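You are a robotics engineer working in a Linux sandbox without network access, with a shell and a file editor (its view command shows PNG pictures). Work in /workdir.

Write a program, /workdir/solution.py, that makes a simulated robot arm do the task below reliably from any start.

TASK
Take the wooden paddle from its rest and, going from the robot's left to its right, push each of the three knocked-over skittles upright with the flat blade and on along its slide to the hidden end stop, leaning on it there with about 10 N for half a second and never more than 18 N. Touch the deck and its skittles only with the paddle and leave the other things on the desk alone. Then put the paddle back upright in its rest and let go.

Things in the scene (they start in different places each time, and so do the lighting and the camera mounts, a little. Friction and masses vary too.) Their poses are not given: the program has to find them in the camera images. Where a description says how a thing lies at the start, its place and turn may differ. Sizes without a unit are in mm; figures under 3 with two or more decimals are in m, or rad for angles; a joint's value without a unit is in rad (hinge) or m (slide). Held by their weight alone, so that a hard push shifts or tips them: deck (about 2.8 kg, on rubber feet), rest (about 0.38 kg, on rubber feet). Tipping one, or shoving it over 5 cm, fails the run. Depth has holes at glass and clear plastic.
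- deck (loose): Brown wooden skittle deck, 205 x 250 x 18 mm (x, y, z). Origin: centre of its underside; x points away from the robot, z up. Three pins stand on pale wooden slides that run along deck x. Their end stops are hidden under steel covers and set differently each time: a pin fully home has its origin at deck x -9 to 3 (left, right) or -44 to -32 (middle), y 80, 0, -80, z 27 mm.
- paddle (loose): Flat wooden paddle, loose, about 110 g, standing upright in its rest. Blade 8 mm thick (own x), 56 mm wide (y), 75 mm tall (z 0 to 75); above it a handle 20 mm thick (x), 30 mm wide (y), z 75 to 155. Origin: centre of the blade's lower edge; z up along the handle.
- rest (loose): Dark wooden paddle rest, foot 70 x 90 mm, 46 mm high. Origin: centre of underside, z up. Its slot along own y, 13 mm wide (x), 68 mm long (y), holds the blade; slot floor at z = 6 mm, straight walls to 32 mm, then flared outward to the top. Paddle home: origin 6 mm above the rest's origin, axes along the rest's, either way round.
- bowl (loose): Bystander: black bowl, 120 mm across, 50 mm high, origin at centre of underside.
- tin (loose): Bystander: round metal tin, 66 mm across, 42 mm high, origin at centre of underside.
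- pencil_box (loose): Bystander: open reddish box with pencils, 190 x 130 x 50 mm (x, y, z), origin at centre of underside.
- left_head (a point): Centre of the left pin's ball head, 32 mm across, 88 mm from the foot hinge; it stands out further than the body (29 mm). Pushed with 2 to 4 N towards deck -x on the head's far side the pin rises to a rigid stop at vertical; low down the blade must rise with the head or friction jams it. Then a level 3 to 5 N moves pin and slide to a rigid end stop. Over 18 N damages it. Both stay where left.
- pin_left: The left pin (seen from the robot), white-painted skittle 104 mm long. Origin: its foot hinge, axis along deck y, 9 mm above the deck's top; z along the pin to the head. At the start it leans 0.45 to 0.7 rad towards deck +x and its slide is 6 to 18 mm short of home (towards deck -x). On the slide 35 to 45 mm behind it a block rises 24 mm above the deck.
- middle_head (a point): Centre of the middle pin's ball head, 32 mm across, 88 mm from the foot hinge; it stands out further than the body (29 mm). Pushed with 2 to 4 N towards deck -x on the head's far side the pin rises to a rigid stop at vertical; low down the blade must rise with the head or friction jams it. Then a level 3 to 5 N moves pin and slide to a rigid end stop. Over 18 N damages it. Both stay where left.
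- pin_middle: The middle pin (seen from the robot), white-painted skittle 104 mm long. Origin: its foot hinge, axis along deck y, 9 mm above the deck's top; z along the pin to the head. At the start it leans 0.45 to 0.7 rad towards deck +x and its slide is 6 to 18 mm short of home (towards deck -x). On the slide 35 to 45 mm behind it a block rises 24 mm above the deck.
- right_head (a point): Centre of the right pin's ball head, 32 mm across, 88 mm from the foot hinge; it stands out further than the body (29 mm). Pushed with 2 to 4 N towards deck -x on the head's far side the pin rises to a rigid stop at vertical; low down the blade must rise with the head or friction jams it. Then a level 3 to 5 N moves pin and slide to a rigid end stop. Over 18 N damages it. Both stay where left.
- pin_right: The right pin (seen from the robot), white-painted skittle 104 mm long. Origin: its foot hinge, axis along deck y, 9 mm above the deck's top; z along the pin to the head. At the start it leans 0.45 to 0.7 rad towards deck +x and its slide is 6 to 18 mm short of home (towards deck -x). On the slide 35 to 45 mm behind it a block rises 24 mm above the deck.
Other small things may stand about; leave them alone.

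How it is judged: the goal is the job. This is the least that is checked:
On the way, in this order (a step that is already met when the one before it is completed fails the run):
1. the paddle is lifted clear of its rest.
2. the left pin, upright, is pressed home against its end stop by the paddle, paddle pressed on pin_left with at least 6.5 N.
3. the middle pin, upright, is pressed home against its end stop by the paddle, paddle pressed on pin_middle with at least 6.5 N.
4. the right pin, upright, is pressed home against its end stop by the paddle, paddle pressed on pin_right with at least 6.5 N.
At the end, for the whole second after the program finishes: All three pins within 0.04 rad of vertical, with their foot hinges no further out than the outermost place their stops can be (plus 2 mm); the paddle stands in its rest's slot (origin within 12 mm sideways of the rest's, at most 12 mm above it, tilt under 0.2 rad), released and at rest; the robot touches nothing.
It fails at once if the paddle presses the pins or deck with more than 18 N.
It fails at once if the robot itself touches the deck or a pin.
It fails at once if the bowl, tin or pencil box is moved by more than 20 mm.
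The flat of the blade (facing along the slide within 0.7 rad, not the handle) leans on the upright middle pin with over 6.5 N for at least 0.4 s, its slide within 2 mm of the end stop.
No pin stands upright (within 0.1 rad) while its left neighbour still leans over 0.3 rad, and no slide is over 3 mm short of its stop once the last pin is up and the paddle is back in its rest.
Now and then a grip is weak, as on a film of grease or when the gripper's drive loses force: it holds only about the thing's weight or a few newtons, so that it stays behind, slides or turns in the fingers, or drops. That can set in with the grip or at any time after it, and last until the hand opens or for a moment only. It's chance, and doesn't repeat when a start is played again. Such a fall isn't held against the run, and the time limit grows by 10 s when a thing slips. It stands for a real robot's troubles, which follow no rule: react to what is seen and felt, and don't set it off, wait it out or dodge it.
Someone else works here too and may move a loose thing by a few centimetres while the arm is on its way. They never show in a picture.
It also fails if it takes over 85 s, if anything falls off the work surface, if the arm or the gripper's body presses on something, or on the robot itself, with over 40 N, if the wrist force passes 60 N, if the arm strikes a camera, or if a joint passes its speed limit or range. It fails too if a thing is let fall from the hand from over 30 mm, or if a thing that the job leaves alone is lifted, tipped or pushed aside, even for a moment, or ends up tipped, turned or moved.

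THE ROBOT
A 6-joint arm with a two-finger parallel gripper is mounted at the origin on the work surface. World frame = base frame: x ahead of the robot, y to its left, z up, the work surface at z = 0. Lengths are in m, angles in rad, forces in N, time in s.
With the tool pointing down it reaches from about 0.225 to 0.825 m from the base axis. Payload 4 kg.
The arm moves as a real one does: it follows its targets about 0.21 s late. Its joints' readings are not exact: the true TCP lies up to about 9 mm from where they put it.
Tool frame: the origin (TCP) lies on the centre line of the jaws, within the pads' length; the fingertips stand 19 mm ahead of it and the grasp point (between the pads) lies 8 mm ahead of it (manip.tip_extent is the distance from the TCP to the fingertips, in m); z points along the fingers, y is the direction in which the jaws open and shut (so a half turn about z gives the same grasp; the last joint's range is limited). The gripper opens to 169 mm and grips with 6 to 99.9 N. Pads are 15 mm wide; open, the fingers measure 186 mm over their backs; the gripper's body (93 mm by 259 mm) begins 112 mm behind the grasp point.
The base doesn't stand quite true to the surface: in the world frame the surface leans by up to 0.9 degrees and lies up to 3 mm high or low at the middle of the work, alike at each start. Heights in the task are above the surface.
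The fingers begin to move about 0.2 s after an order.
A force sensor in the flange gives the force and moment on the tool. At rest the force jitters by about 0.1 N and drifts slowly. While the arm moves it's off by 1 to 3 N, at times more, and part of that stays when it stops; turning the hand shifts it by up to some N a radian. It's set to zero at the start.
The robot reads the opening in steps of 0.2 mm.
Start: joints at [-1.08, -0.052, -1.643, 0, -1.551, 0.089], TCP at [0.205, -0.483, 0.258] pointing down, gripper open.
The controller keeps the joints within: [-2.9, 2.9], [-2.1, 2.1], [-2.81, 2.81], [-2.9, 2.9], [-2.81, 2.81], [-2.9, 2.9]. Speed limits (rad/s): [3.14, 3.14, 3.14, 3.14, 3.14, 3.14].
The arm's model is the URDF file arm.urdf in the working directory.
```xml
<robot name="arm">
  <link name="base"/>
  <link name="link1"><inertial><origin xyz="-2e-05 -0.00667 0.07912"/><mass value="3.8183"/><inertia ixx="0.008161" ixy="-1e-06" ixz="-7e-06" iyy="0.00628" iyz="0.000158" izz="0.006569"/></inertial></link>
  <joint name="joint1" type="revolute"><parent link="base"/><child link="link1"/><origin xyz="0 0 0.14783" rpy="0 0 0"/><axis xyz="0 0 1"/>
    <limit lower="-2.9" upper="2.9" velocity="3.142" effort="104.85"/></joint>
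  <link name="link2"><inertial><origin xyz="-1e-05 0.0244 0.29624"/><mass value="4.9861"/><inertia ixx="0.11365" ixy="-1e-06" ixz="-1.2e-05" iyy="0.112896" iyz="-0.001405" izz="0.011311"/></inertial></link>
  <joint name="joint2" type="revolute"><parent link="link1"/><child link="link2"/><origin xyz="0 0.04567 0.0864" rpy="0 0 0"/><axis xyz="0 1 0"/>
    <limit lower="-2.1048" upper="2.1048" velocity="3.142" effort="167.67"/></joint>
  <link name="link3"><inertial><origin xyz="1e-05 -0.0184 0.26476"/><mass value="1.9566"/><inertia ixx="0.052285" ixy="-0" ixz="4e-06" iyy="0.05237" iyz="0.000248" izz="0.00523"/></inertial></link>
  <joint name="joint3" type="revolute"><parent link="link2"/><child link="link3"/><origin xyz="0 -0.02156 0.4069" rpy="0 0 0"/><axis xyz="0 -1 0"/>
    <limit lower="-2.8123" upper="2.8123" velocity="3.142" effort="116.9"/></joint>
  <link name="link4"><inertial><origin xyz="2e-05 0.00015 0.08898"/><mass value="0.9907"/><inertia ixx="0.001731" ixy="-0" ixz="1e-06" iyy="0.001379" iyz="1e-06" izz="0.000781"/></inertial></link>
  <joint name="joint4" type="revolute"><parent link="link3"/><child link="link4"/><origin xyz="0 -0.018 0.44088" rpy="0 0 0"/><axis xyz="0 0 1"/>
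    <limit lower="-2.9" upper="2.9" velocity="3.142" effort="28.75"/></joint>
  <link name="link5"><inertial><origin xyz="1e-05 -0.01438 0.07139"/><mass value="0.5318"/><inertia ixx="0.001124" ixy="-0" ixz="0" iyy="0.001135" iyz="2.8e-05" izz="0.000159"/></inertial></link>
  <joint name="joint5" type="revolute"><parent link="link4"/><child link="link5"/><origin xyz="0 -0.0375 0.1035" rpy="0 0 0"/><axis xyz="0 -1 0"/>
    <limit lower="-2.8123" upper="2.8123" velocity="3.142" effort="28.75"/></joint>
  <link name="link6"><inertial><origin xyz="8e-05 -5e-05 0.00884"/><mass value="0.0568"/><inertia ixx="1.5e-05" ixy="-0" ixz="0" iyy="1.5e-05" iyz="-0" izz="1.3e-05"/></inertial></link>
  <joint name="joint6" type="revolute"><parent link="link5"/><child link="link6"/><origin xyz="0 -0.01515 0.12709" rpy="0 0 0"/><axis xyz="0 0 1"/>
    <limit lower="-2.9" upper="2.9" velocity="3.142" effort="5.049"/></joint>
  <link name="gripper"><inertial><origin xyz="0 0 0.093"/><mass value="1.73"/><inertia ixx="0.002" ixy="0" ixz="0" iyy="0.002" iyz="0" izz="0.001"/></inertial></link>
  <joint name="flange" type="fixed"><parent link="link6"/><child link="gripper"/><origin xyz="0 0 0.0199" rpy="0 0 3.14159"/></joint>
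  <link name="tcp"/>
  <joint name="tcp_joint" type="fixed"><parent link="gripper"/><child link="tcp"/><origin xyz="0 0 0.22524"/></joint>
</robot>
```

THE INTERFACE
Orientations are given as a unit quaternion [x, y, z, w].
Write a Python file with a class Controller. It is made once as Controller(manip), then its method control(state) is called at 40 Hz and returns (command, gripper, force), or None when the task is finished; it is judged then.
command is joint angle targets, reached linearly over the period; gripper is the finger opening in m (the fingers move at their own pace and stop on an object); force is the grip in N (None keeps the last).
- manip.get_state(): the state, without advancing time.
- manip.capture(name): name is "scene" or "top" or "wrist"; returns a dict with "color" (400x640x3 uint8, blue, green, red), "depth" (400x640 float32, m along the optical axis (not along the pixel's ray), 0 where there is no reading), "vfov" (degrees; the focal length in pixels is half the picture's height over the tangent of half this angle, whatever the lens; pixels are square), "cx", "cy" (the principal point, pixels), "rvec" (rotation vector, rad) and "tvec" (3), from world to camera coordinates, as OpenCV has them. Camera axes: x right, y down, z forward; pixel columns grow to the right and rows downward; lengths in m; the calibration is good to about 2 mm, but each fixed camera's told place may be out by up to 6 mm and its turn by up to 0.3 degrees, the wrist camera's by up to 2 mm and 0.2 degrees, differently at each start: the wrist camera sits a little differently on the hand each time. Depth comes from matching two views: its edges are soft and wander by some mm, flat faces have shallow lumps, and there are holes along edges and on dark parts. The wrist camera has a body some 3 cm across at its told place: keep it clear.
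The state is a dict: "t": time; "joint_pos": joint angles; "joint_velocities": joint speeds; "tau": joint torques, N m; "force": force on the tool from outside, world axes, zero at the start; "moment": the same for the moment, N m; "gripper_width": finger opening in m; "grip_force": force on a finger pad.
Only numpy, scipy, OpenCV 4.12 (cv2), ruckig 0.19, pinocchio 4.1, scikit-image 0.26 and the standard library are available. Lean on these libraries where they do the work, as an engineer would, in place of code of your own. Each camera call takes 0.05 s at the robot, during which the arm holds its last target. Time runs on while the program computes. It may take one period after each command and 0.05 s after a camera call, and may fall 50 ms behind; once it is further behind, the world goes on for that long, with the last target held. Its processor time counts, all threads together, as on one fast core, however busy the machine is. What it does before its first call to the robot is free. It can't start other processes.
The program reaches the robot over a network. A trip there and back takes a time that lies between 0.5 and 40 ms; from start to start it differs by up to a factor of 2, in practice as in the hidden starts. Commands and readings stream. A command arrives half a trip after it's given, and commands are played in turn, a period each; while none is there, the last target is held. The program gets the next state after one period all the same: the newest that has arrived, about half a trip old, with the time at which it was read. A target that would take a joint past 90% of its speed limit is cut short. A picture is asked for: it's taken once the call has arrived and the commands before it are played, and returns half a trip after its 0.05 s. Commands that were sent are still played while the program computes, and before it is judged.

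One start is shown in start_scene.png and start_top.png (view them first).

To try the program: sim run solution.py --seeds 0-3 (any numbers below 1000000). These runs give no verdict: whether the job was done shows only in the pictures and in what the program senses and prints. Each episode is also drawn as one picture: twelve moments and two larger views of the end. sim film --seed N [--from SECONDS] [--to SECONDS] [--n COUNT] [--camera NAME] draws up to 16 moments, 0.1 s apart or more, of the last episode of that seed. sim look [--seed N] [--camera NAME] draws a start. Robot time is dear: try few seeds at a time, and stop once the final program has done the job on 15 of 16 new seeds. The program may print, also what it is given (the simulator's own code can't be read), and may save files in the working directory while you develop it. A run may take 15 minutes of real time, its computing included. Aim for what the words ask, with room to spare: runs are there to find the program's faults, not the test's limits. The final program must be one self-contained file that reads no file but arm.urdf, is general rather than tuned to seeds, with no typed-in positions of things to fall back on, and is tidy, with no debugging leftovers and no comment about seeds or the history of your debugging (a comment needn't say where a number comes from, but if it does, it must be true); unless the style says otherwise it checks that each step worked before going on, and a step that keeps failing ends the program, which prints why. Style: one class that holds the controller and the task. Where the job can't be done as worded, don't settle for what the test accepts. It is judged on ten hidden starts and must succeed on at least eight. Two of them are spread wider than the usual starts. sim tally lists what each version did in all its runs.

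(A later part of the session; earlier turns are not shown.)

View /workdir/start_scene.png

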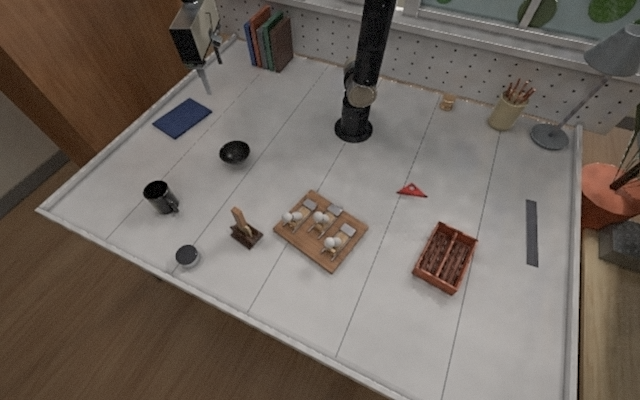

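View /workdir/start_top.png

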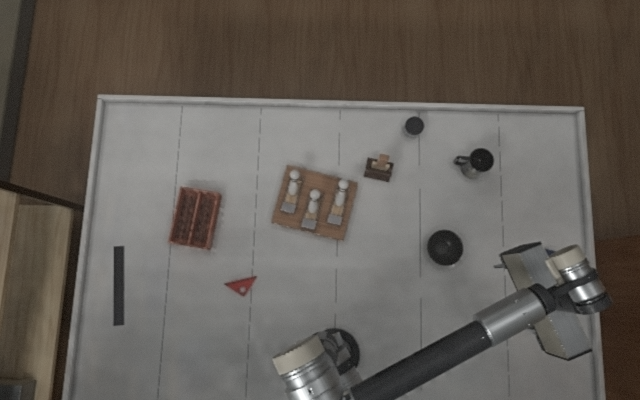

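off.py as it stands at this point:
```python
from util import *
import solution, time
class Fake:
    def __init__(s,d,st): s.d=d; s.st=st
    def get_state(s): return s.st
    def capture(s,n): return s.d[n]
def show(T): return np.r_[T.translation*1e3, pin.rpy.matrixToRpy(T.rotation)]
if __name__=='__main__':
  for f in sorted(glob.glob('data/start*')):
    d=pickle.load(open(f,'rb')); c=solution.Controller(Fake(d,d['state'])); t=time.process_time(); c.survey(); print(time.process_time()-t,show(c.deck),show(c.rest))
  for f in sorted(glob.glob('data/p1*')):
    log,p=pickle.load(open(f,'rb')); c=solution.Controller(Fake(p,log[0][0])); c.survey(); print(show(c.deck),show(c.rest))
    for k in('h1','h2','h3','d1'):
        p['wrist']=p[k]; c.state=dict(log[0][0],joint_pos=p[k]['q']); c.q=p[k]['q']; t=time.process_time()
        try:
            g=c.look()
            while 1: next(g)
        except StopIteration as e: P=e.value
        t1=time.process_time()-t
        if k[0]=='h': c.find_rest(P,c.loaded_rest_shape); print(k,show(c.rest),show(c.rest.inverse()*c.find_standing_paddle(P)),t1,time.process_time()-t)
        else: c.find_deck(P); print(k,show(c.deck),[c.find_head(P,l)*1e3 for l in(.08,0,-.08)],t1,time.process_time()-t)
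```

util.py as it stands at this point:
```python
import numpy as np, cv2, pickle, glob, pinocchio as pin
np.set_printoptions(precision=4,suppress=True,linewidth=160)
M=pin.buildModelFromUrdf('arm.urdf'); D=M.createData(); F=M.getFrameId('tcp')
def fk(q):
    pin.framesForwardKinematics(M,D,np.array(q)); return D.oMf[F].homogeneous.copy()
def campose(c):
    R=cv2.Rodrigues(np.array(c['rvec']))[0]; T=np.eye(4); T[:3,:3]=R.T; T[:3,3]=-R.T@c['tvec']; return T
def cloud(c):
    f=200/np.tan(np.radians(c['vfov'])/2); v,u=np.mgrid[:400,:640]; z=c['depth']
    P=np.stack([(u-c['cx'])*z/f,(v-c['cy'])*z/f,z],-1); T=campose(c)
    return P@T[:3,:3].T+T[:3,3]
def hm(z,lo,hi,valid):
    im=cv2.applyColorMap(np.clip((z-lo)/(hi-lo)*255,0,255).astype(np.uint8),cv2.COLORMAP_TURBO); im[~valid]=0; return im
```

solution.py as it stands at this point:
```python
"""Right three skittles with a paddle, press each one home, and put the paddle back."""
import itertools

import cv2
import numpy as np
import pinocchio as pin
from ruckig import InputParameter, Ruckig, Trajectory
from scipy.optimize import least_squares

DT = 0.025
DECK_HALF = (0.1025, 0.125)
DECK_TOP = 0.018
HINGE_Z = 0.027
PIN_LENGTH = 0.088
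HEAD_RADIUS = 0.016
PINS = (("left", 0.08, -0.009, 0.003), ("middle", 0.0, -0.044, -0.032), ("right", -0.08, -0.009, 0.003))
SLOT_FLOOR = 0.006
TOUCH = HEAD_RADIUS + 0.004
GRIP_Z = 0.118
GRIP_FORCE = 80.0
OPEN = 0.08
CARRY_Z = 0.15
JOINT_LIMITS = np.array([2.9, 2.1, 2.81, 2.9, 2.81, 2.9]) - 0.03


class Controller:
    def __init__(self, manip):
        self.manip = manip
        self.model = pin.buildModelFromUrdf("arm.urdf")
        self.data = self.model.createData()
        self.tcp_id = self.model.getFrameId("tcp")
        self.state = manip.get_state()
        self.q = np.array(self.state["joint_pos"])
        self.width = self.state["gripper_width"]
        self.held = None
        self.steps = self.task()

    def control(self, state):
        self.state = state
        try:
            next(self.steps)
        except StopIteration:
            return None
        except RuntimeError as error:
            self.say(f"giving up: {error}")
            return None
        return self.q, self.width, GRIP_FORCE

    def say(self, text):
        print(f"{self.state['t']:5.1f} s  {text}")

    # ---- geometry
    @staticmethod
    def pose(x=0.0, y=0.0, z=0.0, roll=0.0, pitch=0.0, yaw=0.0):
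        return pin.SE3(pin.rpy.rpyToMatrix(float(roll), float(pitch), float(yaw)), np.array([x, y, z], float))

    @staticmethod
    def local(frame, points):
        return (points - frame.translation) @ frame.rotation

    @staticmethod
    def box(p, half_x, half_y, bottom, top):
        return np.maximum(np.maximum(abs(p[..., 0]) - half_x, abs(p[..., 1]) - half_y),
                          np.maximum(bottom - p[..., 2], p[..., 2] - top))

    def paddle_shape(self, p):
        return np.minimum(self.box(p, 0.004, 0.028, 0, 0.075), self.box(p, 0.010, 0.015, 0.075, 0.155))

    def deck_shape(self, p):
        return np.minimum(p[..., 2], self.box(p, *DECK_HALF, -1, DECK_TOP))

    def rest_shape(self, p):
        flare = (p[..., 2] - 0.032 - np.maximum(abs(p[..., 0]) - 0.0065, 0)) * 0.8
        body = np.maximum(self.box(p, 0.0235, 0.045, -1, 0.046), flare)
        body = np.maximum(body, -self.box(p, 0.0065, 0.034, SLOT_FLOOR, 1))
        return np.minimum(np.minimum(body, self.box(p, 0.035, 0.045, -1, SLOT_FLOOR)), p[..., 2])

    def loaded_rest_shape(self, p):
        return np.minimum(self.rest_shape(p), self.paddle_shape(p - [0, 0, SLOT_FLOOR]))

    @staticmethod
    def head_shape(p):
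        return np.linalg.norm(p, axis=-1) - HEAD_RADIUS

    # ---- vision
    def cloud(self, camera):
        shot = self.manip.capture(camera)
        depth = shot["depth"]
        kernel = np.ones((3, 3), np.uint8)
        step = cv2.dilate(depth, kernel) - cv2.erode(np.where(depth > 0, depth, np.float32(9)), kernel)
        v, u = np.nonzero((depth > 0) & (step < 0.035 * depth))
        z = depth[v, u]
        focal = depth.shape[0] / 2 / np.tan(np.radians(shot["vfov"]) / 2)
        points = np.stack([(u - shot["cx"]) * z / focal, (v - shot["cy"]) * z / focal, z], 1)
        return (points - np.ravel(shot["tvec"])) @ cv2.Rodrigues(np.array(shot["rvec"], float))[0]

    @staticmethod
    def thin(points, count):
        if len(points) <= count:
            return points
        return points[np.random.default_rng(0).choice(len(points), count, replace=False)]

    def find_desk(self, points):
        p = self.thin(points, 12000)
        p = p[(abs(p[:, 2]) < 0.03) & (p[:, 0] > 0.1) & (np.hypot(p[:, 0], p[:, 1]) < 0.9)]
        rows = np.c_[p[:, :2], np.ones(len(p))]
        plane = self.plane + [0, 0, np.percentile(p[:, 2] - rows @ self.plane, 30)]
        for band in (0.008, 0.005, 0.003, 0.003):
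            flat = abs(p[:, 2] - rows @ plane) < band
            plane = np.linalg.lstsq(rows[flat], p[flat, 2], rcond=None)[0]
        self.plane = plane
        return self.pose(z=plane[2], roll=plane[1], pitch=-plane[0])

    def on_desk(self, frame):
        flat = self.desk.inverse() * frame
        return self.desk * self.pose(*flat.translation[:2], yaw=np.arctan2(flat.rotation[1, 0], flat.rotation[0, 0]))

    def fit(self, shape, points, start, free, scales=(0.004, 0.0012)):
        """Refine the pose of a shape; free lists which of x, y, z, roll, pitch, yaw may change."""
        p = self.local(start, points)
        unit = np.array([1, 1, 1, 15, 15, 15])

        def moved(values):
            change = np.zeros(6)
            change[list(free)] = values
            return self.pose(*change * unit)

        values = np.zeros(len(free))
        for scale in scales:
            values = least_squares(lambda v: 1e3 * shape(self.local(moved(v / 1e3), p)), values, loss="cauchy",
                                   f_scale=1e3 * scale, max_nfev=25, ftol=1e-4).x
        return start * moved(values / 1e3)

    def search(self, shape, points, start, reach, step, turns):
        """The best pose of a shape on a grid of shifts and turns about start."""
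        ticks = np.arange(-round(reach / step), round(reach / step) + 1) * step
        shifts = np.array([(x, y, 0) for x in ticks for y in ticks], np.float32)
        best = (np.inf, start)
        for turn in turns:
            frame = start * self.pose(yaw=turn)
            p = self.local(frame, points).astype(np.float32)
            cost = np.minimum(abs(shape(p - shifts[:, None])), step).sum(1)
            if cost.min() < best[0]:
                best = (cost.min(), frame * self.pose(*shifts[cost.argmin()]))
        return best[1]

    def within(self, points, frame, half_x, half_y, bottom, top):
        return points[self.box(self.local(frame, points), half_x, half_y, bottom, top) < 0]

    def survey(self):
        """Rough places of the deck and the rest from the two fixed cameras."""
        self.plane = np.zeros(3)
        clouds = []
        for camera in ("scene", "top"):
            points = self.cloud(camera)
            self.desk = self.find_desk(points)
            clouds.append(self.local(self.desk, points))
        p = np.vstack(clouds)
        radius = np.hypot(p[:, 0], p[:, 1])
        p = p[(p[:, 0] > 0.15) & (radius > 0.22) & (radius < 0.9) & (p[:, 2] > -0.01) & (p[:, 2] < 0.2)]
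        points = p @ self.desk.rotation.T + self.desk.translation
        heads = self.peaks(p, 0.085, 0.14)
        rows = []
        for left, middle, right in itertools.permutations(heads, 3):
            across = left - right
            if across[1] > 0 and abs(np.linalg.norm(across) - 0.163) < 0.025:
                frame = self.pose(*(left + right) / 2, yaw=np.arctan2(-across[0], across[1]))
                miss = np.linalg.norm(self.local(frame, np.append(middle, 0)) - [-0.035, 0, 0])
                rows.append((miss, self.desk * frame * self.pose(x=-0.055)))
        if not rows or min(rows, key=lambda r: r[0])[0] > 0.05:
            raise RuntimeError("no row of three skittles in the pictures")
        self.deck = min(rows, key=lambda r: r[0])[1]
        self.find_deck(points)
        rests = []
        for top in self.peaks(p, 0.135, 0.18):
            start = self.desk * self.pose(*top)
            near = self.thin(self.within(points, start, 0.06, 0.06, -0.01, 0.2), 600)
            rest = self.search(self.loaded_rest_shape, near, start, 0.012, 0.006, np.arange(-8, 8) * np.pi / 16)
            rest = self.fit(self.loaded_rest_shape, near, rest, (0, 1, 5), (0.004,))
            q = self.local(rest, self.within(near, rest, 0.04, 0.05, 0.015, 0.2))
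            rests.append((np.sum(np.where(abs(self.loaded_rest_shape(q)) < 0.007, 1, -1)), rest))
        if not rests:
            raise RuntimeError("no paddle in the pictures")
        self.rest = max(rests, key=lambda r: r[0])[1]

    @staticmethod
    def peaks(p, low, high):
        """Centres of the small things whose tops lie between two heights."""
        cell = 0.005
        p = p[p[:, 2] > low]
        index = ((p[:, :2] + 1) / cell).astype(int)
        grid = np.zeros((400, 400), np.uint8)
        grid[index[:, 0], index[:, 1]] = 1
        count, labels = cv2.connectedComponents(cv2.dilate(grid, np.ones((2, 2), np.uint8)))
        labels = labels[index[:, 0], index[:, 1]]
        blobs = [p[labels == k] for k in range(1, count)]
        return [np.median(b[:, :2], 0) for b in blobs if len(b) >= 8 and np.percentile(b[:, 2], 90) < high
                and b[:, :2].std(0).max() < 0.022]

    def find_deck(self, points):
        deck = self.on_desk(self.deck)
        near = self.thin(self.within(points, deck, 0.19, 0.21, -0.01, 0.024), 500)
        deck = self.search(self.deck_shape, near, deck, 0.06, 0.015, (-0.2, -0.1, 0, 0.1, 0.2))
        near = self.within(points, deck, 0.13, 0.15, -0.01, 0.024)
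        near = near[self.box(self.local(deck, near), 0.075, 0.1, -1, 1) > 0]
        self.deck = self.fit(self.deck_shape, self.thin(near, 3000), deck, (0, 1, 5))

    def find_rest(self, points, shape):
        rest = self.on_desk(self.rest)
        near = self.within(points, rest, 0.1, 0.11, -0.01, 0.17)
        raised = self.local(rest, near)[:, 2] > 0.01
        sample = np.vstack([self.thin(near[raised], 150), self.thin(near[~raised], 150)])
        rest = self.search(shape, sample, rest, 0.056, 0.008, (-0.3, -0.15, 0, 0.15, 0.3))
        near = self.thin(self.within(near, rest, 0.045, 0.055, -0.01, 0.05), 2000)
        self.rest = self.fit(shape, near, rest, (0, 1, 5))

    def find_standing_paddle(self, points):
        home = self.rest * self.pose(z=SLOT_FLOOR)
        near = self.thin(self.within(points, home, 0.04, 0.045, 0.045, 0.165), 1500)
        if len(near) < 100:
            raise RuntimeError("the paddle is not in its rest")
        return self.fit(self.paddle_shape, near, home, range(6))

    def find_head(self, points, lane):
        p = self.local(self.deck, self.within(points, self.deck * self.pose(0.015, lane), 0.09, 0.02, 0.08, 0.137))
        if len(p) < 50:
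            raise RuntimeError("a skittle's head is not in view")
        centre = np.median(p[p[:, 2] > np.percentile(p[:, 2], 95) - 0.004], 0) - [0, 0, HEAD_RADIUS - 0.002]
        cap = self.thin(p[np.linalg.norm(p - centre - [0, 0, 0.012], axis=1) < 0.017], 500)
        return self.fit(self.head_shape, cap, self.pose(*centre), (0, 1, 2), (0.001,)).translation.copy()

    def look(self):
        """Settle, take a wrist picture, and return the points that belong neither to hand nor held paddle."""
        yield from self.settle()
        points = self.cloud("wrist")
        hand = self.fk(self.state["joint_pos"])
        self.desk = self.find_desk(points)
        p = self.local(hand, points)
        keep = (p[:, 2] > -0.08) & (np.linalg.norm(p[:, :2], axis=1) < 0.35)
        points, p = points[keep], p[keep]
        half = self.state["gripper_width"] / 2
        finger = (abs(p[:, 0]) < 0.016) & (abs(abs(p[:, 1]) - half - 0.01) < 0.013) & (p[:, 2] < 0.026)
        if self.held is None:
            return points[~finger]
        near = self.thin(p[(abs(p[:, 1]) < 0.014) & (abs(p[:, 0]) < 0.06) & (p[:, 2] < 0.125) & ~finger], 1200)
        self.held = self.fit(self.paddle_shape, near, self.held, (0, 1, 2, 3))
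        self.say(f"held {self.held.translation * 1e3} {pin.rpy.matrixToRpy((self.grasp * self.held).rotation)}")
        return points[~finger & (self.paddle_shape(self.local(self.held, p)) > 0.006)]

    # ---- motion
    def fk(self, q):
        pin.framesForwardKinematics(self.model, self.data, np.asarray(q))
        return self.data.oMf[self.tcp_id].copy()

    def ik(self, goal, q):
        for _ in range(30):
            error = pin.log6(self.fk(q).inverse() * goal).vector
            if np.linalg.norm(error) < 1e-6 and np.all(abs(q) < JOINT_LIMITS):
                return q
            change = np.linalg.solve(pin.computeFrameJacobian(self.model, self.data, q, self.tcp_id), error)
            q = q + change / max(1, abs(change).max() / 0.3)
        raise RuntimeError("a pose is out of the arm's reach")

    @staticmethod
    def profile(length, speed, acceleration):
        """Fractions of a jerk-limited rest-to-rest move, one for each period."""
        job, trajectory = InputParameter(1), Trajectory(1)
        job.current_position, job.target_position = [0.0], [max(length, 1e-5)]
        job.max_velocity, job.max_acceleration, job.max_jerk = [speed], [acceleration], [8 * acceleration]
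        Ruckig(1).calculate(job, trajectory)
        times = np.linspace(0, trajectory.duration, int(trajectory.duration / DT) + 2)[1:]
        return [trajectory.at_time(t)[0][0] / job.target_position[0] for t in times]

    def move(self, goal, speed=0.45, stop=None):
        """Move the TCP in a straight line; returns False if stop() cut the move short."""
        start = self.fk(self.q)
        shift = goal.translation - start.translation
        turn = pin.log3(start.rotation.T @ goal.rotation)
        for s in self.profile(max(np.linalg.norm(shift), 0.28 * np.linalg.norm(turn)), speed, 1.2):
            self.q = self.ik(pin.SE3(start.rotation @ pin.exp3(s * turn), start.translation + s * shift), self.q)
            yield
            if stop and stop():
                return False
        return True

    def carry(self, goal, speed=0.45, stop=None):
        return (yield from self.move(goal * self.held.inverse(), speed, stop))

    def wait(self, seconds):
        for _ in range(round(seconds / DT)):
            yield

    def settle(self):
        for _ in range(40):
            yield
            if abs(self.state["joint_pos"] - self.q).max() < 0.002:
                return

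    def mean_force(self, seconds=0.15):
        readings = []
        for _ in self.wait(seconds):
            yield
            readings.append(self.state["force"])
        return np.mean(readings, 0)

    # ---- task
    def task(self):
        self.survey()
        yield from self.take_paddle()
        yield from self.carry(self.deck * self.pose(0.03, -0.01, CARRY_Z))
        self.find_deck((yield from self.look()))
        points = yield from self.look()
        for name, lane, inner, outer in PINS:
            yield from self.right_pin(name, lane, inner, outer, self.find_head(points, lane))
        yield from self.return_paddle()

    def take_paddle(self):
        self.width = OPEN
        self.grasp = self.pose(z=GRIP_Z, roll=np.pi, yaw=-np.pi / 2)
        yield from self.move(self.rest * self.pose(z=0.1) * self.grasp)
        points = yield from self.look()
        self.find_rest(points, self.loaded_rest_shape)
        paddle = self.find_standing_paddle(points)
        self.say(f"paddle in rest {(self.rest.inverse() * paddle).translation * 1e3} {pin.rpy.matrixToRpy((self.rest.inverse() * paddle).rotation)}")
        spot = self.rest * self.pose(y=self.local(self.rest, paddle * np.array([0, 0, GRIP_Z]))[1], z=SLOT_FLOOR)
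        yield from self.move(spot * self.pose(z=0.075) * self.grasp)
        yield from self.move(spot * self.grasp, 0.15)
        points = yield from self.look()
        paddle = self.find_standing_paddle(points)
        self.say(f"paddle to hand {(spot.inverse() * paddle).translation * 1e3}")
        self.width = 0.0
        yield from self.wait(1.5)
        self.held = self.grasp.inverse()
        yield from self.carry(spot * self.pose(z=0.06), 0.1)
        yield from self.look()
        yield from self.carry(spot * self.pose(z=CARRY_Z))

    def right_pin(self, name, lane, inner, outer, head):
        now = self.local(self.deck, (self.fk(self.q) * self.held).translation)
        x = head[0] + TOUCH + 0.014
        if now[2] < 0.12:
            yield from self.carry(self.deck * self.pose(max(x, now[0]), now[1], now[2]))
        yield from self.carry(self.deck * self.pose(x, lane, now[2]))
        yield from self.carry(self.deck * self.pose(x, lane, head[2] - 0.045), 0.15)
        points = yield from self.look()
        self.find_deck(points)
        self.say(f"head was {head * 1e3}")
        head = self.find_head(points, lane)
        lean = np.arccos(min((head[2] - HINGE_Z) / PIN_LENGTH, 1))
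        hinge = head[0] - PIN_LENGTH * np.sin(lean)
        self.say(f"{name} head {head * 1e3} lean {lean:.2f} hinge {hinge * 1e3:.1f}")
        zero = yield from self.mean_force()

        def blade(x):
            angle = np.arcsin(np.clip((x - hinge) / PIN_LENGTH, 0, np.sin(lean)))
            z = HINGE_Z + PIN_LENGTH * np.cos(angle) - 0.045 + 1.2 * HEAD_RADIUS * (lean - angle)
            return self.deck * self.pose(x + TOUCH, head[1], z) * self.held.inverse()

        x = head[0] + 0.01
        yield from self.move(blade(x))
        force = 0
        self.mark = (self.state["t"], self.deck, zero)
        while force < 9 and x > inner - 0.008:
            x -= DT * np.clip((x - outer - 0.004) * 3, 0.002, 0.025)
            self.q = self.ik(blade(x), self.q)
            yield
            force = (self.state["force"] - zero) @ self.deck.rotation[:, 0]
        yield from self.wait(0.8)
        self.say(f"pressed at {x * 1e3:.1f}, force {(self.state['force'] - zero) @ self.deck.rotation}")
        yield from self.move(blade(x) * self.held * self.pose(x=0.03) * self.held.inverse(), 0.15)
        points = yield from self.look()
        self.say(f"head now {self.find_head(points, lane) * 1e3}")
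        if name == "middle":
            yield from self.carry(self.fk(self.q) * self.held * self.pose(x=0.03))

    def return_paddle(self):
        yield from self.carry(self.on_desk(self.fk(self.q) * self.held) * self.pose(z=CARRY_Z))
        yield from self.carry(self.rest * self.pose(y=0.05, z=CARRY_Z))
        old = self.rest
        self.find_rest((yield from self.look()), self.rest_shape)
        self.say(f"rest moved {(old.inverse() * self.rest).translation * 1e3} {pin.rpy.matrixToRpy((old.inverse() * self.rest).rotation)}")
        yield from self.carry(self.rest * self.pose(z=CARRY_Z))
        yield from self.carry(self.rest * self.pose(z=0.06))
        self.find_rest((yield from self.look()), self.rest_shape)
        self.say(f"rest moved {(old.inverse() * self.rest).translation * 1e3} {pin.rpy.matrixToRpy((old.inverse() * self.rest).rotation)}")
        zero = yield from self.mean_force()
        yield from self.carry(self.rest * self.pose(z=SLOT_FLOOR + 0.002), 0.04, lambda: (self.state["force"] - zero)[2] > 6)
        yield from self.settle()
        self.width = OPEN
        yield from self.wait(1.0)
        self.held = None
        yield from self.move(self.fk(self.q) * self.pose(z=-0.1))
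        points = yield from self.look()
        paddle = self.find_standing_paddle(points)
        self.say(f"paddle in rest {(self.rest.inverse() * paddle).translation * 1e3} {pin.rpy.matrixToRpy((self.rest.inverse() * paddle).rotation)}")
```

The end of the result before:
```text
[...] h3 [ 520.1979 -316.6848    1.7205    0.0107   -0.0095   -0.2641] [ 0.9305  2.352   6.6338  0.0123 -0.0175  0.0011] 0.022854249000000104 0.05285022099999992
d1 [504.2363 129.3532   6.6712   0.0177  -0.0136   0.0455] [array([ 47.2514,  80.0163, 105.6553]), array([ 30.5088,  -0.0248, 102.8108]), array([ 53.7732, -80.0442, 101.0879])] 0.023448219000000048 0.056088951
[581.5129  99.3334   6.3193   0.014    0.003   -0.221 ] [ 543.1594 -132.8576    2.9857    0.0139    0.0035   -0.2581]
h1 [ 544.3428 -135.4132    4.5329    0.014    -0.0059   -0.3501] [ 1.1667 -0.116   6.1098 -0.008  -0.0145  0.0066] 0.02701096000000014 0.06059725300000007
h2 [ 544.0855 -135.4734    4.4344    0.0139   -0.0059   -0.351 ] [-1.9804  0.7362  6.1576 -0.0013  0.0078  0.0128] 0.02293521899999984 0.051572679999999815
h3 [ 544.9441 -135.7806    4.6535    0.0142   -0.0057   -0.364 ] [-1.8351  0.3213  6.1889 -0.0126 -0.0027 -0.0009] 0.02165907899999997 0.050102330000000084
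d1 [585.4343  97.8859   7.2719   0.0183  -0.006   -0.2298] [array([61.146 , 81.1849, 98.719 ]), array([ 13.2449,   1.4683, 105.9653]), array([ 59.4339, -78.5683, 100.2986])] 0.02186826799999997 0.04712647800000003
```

```bash
cd /workdir; python - <<'E'
s=open('solution.py').read()
a=s.index("        home = self.rest * self.pose(z=SLOT_FLOOR)\n"); b=s.index("    def find_head")
s=s[:a]+'''        near = self.local(self.rest, self.within(points, self.rest, 0.045, 0.035, 0.135, 0.175))
        if len(near) < 100:
            raise RuntimeError("the paddle is not in its rest")
        top = np.median(near[near[:, 2] > np.percentile(near[:, 2], 90) - 0.003], 0)
        return self.rest * self.fit(self.paddle_shape, self.thin(near, 1000), self.pose(*top - [0, 0, 0.155]), (0, 1, 2))

'''+s[b:]
open('solution.py','w').write(s)
E
cat > go.sh <<'E'
cat solution.py wrap.py > dev.py; sim run dev.py --seeds $1
E
python off.py | tail -10; sh go.sh 2-3
```

```text
[510.9835 102.2567   8.3512   0.0102   0.0024   0.0515] [ 515.5169 -318.306     4.1068    0.0091    0.0052   -0.2378]
h1 [ 519.5496 -316.6082    1.9243    0.011    -0.0096   -0.2656] [3.2286 0.4522 6.6754 0.     0.     0.    ] 0.09710164699999968 0.23792066099999998
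h2 [ 519.4644 -316.2956    2.0505    0.011    -0.0096   -0.2655] [2.1533 0.082  6.6784 0.     0.     0.    ] 0.09673323600000039 0.2246919070000004
h3 [ 520.1979 -316.6848    1.7205    0.0107   -0.0095   -0.2641] [-1.7908  0.6383  6.6192  0.     -0.      0.    ] 0.09361250599999993 0.2072973010000001
d1 [504.2363 129.3532   6.6712   0.0177  -0.0136   0.0455] [array([ 47.2514,  80.0163, 105.6553]), array([ 30.5088,  -0.0248, 102.8108]), array([ 53.7732, -80.0442, 101.0879])] 0.0949060359999998 0.2070399489999999
[581.5129  99.3334   6.3193   0.014    0.003   -0.221 ] [ 543.1594 -132.8576    2.9857    0.0139    0.0035   -0.2581]
h1 [ 544.3428 -135.4132    4.5329    0.014    -0.0059   -0.3501] [-0.9636  1.0459  6.103  -0.      0.      0.    ] 0.09729202900000011 0.22413941699999995
h2 [ 544.0855 -135.4734    4.4344    0.0139   -0.0059   -0.351 ] [-0.7342  1.0135  6.1417  0.      0.      0.    ] 0.0942164959999996 0.204092889
h3 [ 544.9441 -135.7806    4.6535    0.0142   -0.0057   -0.364 ] [-2.2691  2.1982  6.2029  0.      0.      0.    ] 0.0807261420000005 0.19257315300000055
d1 [585.4343  97.8859   7.2719   0.0183  -0.006   -0.2298] [array([61.146 , 81.1849, 98.719 ]), array([ 13.2449,   1.4683, 105.9653]), array([ 59.4339, -78.5683, 100.2986])] 0.09313733800000001 0.19196601400000013
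seed 2: ran (76.67 s, 0.08 s of it while the program computed)
  peaks (forces smoothed over 0.04 s; joint_speed as a share of its limit): {'wrist_N': 3.06, 'joint_speed': 0.47}
  printed:
    log data/r706003769.pkl
      2.1 s  paddle in rest [1.008 1.046 5.993] [-0. -0.  0.]
      3.7 s  paddle to hand [-1.807 -0.627 -0.082]
      6.5 s  held [  2.763  -3.815 164.056] [-0.019 -0.     0.   ]
      8.7 s  held [  2.763  -3.815 164.056] [-0.019 -0.     0.   ]
      8.8 s  held [  2.763  -3.815 164.056] [-0.019 -0.     0.   ]
     10.8 s  held [  2.763  -3.815 164.056] [-0.019 -0.     0.   ]
     10.8 s  head was [60.799 80.218 99.019]
     10.8 s  left head [62.453 78.341 98.753] lean 0.62 hinge 11.5
     27.5 s  pressed at -17.0, force [-0.365 -1.155 -0.136]
     28.3 s  held [  2.763  -3.815 164.056] [-0.019 -0.     0.   ]
     28.3 s  head now [62.061 78.757 98.827]
     30.1 s  held [  2.763  -3.815 164.056] [-0.019 -0.     0.   ]
     30.1 s  head was [ 14.249  -1.325 106.606]
     30.1 s  middle head [ 13.581   1.362 105.673] lean 0.46 hinge -25.8
     46.3 s  pressed at -52.0, force [ 0.619 -0.325 -0.621]
     47.1 s  held [  2.763  -8.34  164.056] [-0.019 -0.     0.   ]
     47.1 s  head now [ 13.243   1.773 106.126]
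     49.6 s  held [  2.763   9.069 164.056] [-0.019 -0.     0.   ]
     49.6 s  head was [ 60.41  -78.479 100.331]
     49.6 s  right head [ 59.76  -79.847 100.451] lean 0.58 hinge 11.3
     66.3 s  pressed at -17.0, force [ 0.305 -0.617 -0.496]
     67.1 s  held [  2.763   9.069 164.056] [-0.019 -0.     0.   ]
     67.1 s  head now [ 59.797 -80.151 100.706]
     68.9 s  held [  2.763   9.069 164.056] [-0.019 -0.     0.   ]
     68.9 s  rest moved [ 0.694  1.157 -0.053] [ 0.001  0.    -0.007]
     70.5 s  held [-16.433  -2.989 140.169] [ 0.236 -0.     0.   ]
     70.5 s  rest moved [ 0.583  0.434 -0.039] [-0.     0.    -0.021]
     75.2 s  paddle in rest [25.048  3.522  3.202] [-0. -0.  0.]
seed 3: ran (10.07 s)
  peaks (forces smoothed over 0.04 s; joint_speed as a share of its limit): {'wrist_N': 3.81, 'joint_speed': 0.51}; upsets: ['deck was moved 25 mm at 7.8 s']
  printed:
    log data/r706017581.pkl
      1.8 s  paddle in rest [ 1.542 -0.195  6.705] [0. 0. 0.]
      3.4 s  paddle to hand [1.884 0.441 1.003]
      6.0 s  held [  0.574   1.718 117.041] [-0.007 -0.     0.   ]
      8.6 s  held [  0.283  -1.713 116.988] [-0.006 -0.     0.   ]
      8.7 s  held [ -0.053  -2.246 117.001] [-0.002 -0.     0.   ]
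      8.7 s  giving up: a skittle's head is not in view
seed 2 drawn, picture: /workdir/pics/film_8_2.png
seed 3 drawn, picture: /workdir/pics/film_8_3.png
2 run
```

View /workdir/pics/film_8_2.png

```bash
cd /workdir; cat > pv.py <<'E'
from util import *
import sys
log,pics=pickle.load(open(sys.argv[1],'rb')); idx=[int(a) for a in sys.argv[2:]]
print([(i,p[0],round(p[1]['t'],1)) for i,p in enumerate(pics)])
rows=[]
for i in idx:
    n,st,c,h=pics[i]; P=cloud(c); T=fk(st['joint_pos'])
    rows.append(np.hstack([np.clip(c['color']*1.4,0,255).astype(np.uint8),hm(P[...,2],-.02,max(.18,T[2,3]+.05) if n=='wrist' else .18,c['depth']>0)]))
cv2.imwrite('m.png',np.vstack(rows))
E
cat > lg.py <<'E'
from util import *
import sys
log,pics=pickle.load(open(sys.argv[1],'rb')); a,b,k=float(sys.argv[2]),float(sys.argv[3]),int(sys.argv[4])
np.set_printoptions(precision=2,suppress=True,linewidth=200,floatmode='fixed')
for st,q,w,D in [l for l in log if a<=l[0]['t']<=b][::k]:
    I=np.linalg.inv(D); print('%.2f'%st['t'],(I@fk(q))[:3,3]*1e3,(I@fk(st['joint_pos']))[:3,3]*1e3,'F',st['force']@D[:3,:3],'M',st['moment']@D[:3,:3],'w %.1f %.1f g %.1f'%(w*1e3,st['gripper_width']*1e3,st['grip_force']))
E
python lg.py data/r706003769.pkl 0 7 8; python pv.py data/r706017581.pkl 3 4 5
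```

View /workdir/m.png

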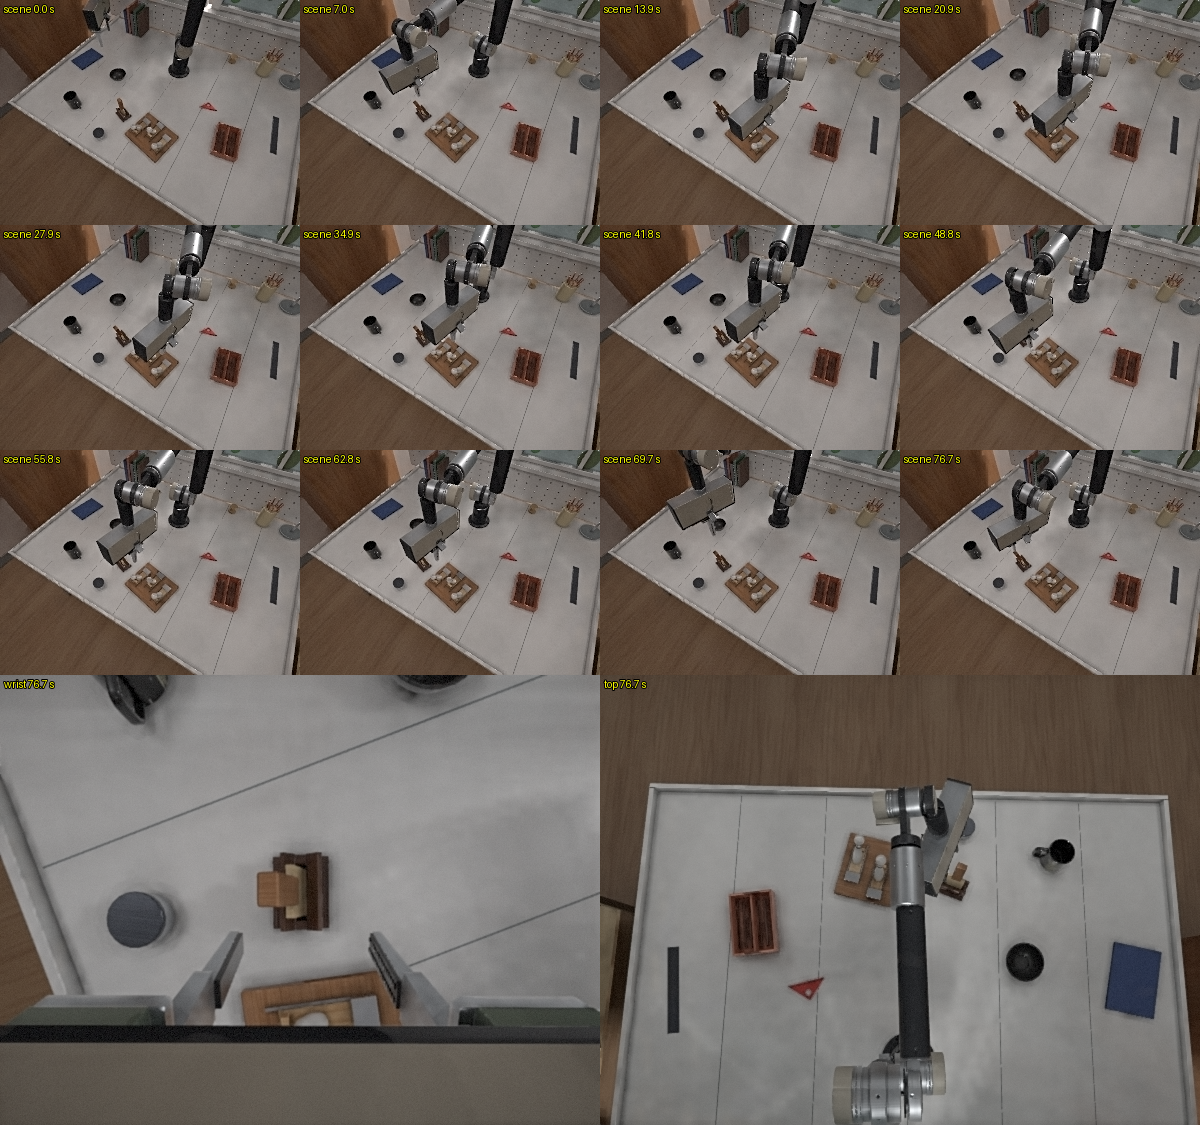

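```text
0.00 [-242.25 -643.70  259.28] [-242.26 -643.72  259.28] F [0.00 0.00 0.00] M [-0.00  0.00  0.00] w 80.0 169.2 g 0.0
0.31 [-233.57 -629.64  257.86] [-242.11 -643.62  259.50] F [-0.05 -0.04 -0.80] M [-0.01 -0.00  0.01] w 80.0 169.2 g 0.0
0.51 [-200.73 -576.47  252.51] [-233.90 -631.72  259.86] F [-0.94 -2.68 -0.05] M [-0.14  0.09  0.01] w 80.0 131.3 g 0.0
0.71 [-154.00 -500.79  244.88] [-204.07 -585.95  255.43] F [-0.18 -1.43  1.45] M [-0.09  0.07  0.02] w 80.0 84.8 g 0.0
0.91 [-106.91 -424.54  237.20] [-159.54 -516.56  248.64] F [ 1.61 -1.57 -0.36] M [-0.01  0.00  0.02] w 80.0 80.0 g 0.0
1.11 [ -59.82 -348.29  229.52] [-112.07 -440.27  241.78] F [ 0.33 -2.08  2.35] M [-0.05 -0.08  0.03] w 80.0 80.0 g 0.0
1.31 [ -15.56 -276.61  222.30] [ -67.37 -363.66  232.37] F [-0.44 -2.02 -0.35] M [ 0.02 -0.02  0.02] w 80.0 80.0 g 0.0
1.51 [   7.97 -238.51  218.46] [ -23.88 -292.66  225.35] F [ 0.62 -0.23 -1.19] M [ 0.13 -0.11  0.02] w 80.0 80.0 g 0.0
1.71 [  10.78 -233.96  218.00] [   1.67 -248.11  220.64] F [ 0.34  0.23 -1.24] M [ 0.16 -0.13  0.02] w 80.0 80.0 g 0.0
1.91 [  10.78 -233.96  218.00] [   8.97 -235.55  219.10] F [-0.68 -0.94  0.53] M [ 0.05 -0.05  0.02] w 80.0 80.0 g 0.0
2.17 [  10.79 -233.97  217.91] [  10.49 -234.15  218.26] F [-0.43 -1.48  0.01] M [ 0.01 -0.02  0.02] w 80.0 80.0 g 0.0
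2.38 [  11.67 -234.62  209.49] [  11.07 -234.06  217.98] F [-1.07 -1.41  0.07] M [ 0.02 -0.01  0.03] w 80.0 80.0 g 0.0
2.58 [  12.56 -235.27  201.07] [  13.14 -234.04  212.20] F [-0.60 -1.06  0.96] M [ 0.01 -0.01  0.02] w 80.0 80.0 g 0.0
2.77 [  12.62 -235.28  196.11] [  13.41 -234.17  203.67] F [-0.27 -0.48 -0.32] M [ 0.01 -0.00  0.02] w 80.0 80.0 g 0.0
2.98 [  12.94 -235.29  168.92] [  13.33 -234.62  196.37] F [-0.29 -1.69  1.01] M [ 0.02 -0.01  0.02] w 80.0 80.0 g 0.0
3.17 [  13.27 -235.30  139.95] [  13.23 -235.00  173.63] F [-0.13 -2.01  0.65] M [0.02 0.01 0.03] w 80.0 80.0 g 0.0
3.38 [  13.44 -235.31  126.01] [  13.28 -235.45  145.45] F [-0.38 -1.80  0.33] M [ 0.02 -0.01  0.02] w 80.0 80.0 g 0.0
3.58 [  13.44 -235.31  125.98] [  13.18 -235.68  129.36] F [-0.47 -1.00  0.22] M [ 0.01 -0.00  0.02] w 80.0 80.0 g 0.0
3.83 [  13.44 -235.31  125.98] [  13.59 -235.73  126.54] F [-1.06 -1.35  0.76] M [0.01 0.01 0.02] w 0.0 80.0 g 0.0
4.03 [  13.44 -235.31  125.98] [  13.52 -235.58  126.20] F [-0.64 -1.50  0.69] M [ 0.01 -0.00  0.03] w 0.0 75.9 g 0.0
4.23 [  13.44 -235.31  125.98] [  13.45 -235.40  126.05] F [-0.97 -1.68  1.33] M [0.02 0.01 0.03] w 0.0 29.9 g 0.0
4.43 [  13.44 -235.31  125.98] [  13.43 -235.36  126.03] F [-0.18 -1.61  1.16] M [-0.02  0.02  0.02] w 0.0 19.6 g 80.0
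4.63 [  13.44 -235.31  125.98] [  13.57 -235.35  126.03] F [-0.04 -1.46  1.16] M [-0.02 -0.04  0.02] w 0.0 19.8 g 8.3
4.83 [  13.44 -235.31  125.98] [  13.55 -235.36  126.02] F [ 0.16 -1.38  1.54] M [-0.02 -0.04  0.02] w 0.0 19.8 g 8.3
5.03 [  13.44 -235.31  125.98] [  13.56 -235.33  126.03] F [-0.44 -1.40  1.22] M [-0.03 -0.04  0.02] w 0.0 19.8 g 8.3
5.23 [  13.44 -235.31  125.98] [  13.57 -235.34  126.04] F [-0.01 -1.33  1.58] M [-0.02 -0.05  0.02] w 0.0 19.8 g 8.3
5.43 [  13.36 -235.31  132.89] [  13.57 -235.36  126.04] F [-0.03 -1.28  1.76] M [-0.02 -0.04  0.02] w 0.0 19.8 g 8.3
5.63 [  13.13 -235.30  152.33] [  11.63 -235.38  128.63] F [-0.16 -1.66 -1.92] M [-0.03 -0.30 -0.00] w 0.0 20.1 g 8.3
5.83 [  12.91 -235.29  171.82] [  12.07 -235.05  147.39] F [-0.70 -1.26 -0.80] M [0.02 0.01 0.02] w 0.0 20.1 g 8.3
6.03 [  12.74 -235.29  185.79] [  12.05 -234.74  167.89] F [-1.25 -1.02 -0.64] M [0.01 0.03 0.02] w 0.0 19.8 g 8.3
6.23 [  12.74 -235.29  185.98] [  12.84 -234.70  182.35] F [ 0.13 -1.52 -1.02] M [ 0.02 -0.01  0.03] w 0.0 15.7 g 95.7
6.43 [  12.74 -235.29  185.98] [  13.25 -235.01  185.49] F [-0.41 -1.71 -0.28] M [ 0.01 -0.01  0.03] w 0.0 0.5 g 0.0
6.70 [  12.28 -235.27  197.51] [  12.77 -235.22  185.95] F [-0.49 -1.76 -1.02] M [ 0.01 -0.02  0.03] w 0.0 0.5 g 0.0
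6.90 [  10.20 -235.22  249.87] [  11.92 -235.84  197.38] F [-1.17 -1.77 -2.34] M [ 0.00 -0.02  0.02] w 0.0 0.5 g 0.0
[(0, 'scene', 0.0), (1, 'top', 0.0), (2, 'wrist', 1.8), (3, 'wrist', 3.4), (4, 'wrist', 6.0), (5, 'wrist', 8.6), (6, 'wrist', 8.7)]
```

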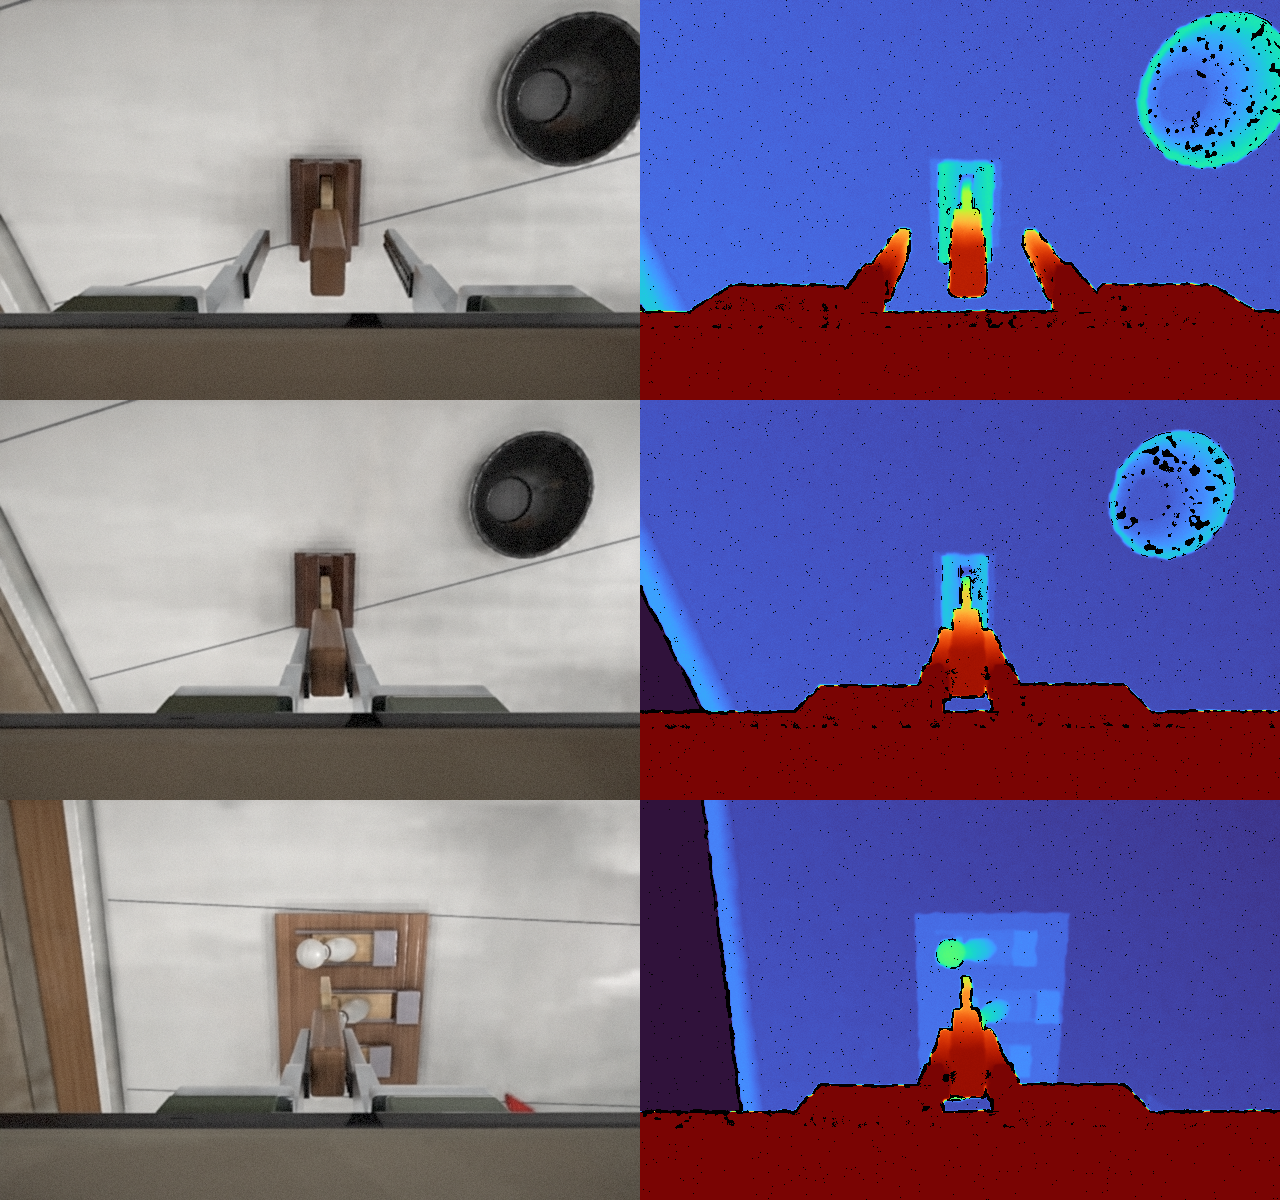

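```bash
cd /workdir; python - <<'E'
s=open('solution.py').read()
s=s.replace("self.pose(0.03, -0.01, CARRY_Z))","self.pose(0.11, 0.08, CARRY_Z))")
s=s.replace("""        self.find_deck((yield from self.look()))
        points = yield from self.look()
""","""        points = yield from self.look()
        self.find_deck(points)
""")
s=s.replace("""        yield from self.look()
        yield from self.carry(spot""","""        yield from self.look()
        if self.state["grip_force"] < 40: raise RuntimeError("weak")
        yield from self.carry(spot""")
open('solution.py','w').write(s)
E
sh go.sh 2-3
```

```text
seed 2: ran (69.51 s, 0.12 s of it while the program computed)
  peaks (forces smoothed over 0.04 s; joint_speed as a share of its limit): {'wrist_N': 10.4, 'joint_speed': 0.47}; upsets: ['deck was moved 19 mm at 10.3 s']
  printed:
    log data/r880153604.pkl
      2.1 s  paddle in rest [-2.274  0.231  5.997] [0. 0. 0.]
      3.8 s  paddle to hand [-2.279 -0.612 -0.083]
      6.4 s  held [ -0.216   0.292 118.067] [ 0.003 -0.     0.   ]
      8.8 s  held [ -0.385   0.235 118.156] [ 0.005 -0.     0.   ]
     10.4 s  held [  0.074   3.293 118.305] [ 0. -0.  0.]
     10.4 s  head was [61.469 79.531 98.478]
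     10.4 s  left head [59.695 83.341 99.073] lean 0.61 hinge 9.2
     24.0 s  pressed at -10.8, force [ 8.85   1.612 -1.469]
     24.9 s  held [ -0.3     3.03  118.122] [ 0.004 -0.     0.   ]
     24.9 s  head now [ -1.297  82.418 115.308]
     26.5 s  held [ -0.702   3.298 118.243] [ 0.008 -0.     0.   ]
     26.5 s  head was [  8.446 -15.977 105.62 ]
     26.5 s  middle head [ 12.254   0.279 105.541] lean 0.47 hinge -27.4
     42.6 s  pressed at -52.0, force [ 8.785  2.788 -1.315]
     43.5 s  held [ -0.109   3.086 118.006] [ 0.002 -0.     0.   ]
     43.5 s  head now [-43.383   1.588 115.537]
     46.0 s  held [ -0.388   1.166 118.212] [ 0.005 -0.     0.   ]
     46.0 s  head was [ 53.119 -96.875  99.587]
     46.0 s  right head [ 60.368 -79.677 100.528] lean 0.58 hinge 12.0
     59.8 s  pressed at -11.4, force [ 9.465  1.262 -2.436]
     60.6 s  held [ -0.836   2.844 118.121] [ 0.008 -0.     0.   ]
     60.6 s  head now [ -4.534 -79.381 115.34 ]
     62.4 s  held [ -0.33    3.015 118.14 ] [ 0.003 -0.     0.   ]
     62.4 s  rest moved [ 0.728 -0.138 -0.153] [ 0.001  0.    -0.008]
     64.1 s  held [ -0.293   0.477 118.254] [ 0.004 -0.     0.   ]
     64.1 s  rest moved [ 0.12  -0.104 -0.108] [ 0.    -0.    -0.011]
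     68.1 s  paddle in rest [2.94  0.291 6.103] [0. 0. 0.]
seed 3: ran (61.3 s, 0.12 s of it while the program computed)
  peaks (forces smoothed over 0.04 s; joint_speed as a share of its limit): {'wrist_N': 9.41, 'joint_speed': 0.51}; upsets: ['deck was moved 25 mm at 7.9 s']
  printed:
    log data/r880155423.pkl
      1.9 s  paddle in rest [1.491 0.222 6.789] [ 0. -0.  0.]
      3.4 s  paddle to hand [-1.918  0.039  0.987]
      6.1 s  held [  0.306   2.16  117.067] [-0.002 -0.     0.   ]
      8.8 s  held [  0.187   3.234 117.099] [-0.001 -0.     0.   ]
     10.6 s  held [  1.064   3.374 117.135] [-0.007 -0.     0.   ]
     10.6 s  head was [ 48.302  81.259 105.936]
     10.6 s  left head [ 47.046  75.754 105.632] lean 0.47 hinge 7.5
     22.8 s  pressed at -9.3, force [ 8.35   0.683 -0.411]
     23.7 s  held [  0.776   3.45  117.027] [-0.005 -0.     0.   ]
     23.7 s  head now [ -2.553  76.45  116.087]
     25.5 s  held [  0.467   1.508 117.14 ] [-0.003 -0.     0.   ]
     25.5 s  head was [ 31.581  -4.332 101.883]
     25.5 s  middle head [ 30.938  -0.277 102.467] lean 0.54 hinge -14.3
     35.3 s  pressed at -37.7, force [ 9.638  1.832 -1.739]
     36.1 s  held [  0.303  -1.485 116.961] [-0.002 -0.     0.   ]
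     36.1 s  head now [-33.256   1.195 116.313]
     38.6 s  held [  0.531   1.005 117.097] [-0.004 -0.     0.   ]
     38.6 s  head was [ 52.002 -80.42  100.044]
     38.6 s  right head [ 53.2   -79.965 101.268] lean 0.57 hinge 6.0
     51.2 s  pressed at -9.6, force [ 8.511  0.073 -1.478]
     52.0 s  held [  0.535  -0.943 117.036] [-0.003 -0.     0.   ]
     52.0 s  head now [ -5.805 -79.597 116.236]
     54.3 s  held [  0.722  -2.736 117.055] [-0.004 -0.     0.   ]
     54.3 s  rest moved [ 1.053 -0.479 -0.117] [ 0.001 -0.     0.003]
     56.0 s  held [  0.566  -2.716 117.068] [-0.003 -0.     0.   ]
     56.0 s  rest moved [-0.233 -0.668  0.124] [-0.  0.  0.]
     59.9 s  paddle in rest [0.466 0.827 6.711] [-0.  0.  0.]
seed 2 drawn, picture: /workdir/pics/film_10_2.png
seed 3 drawn, picture: /workdir/pics/film_10_3.png
2 run
```

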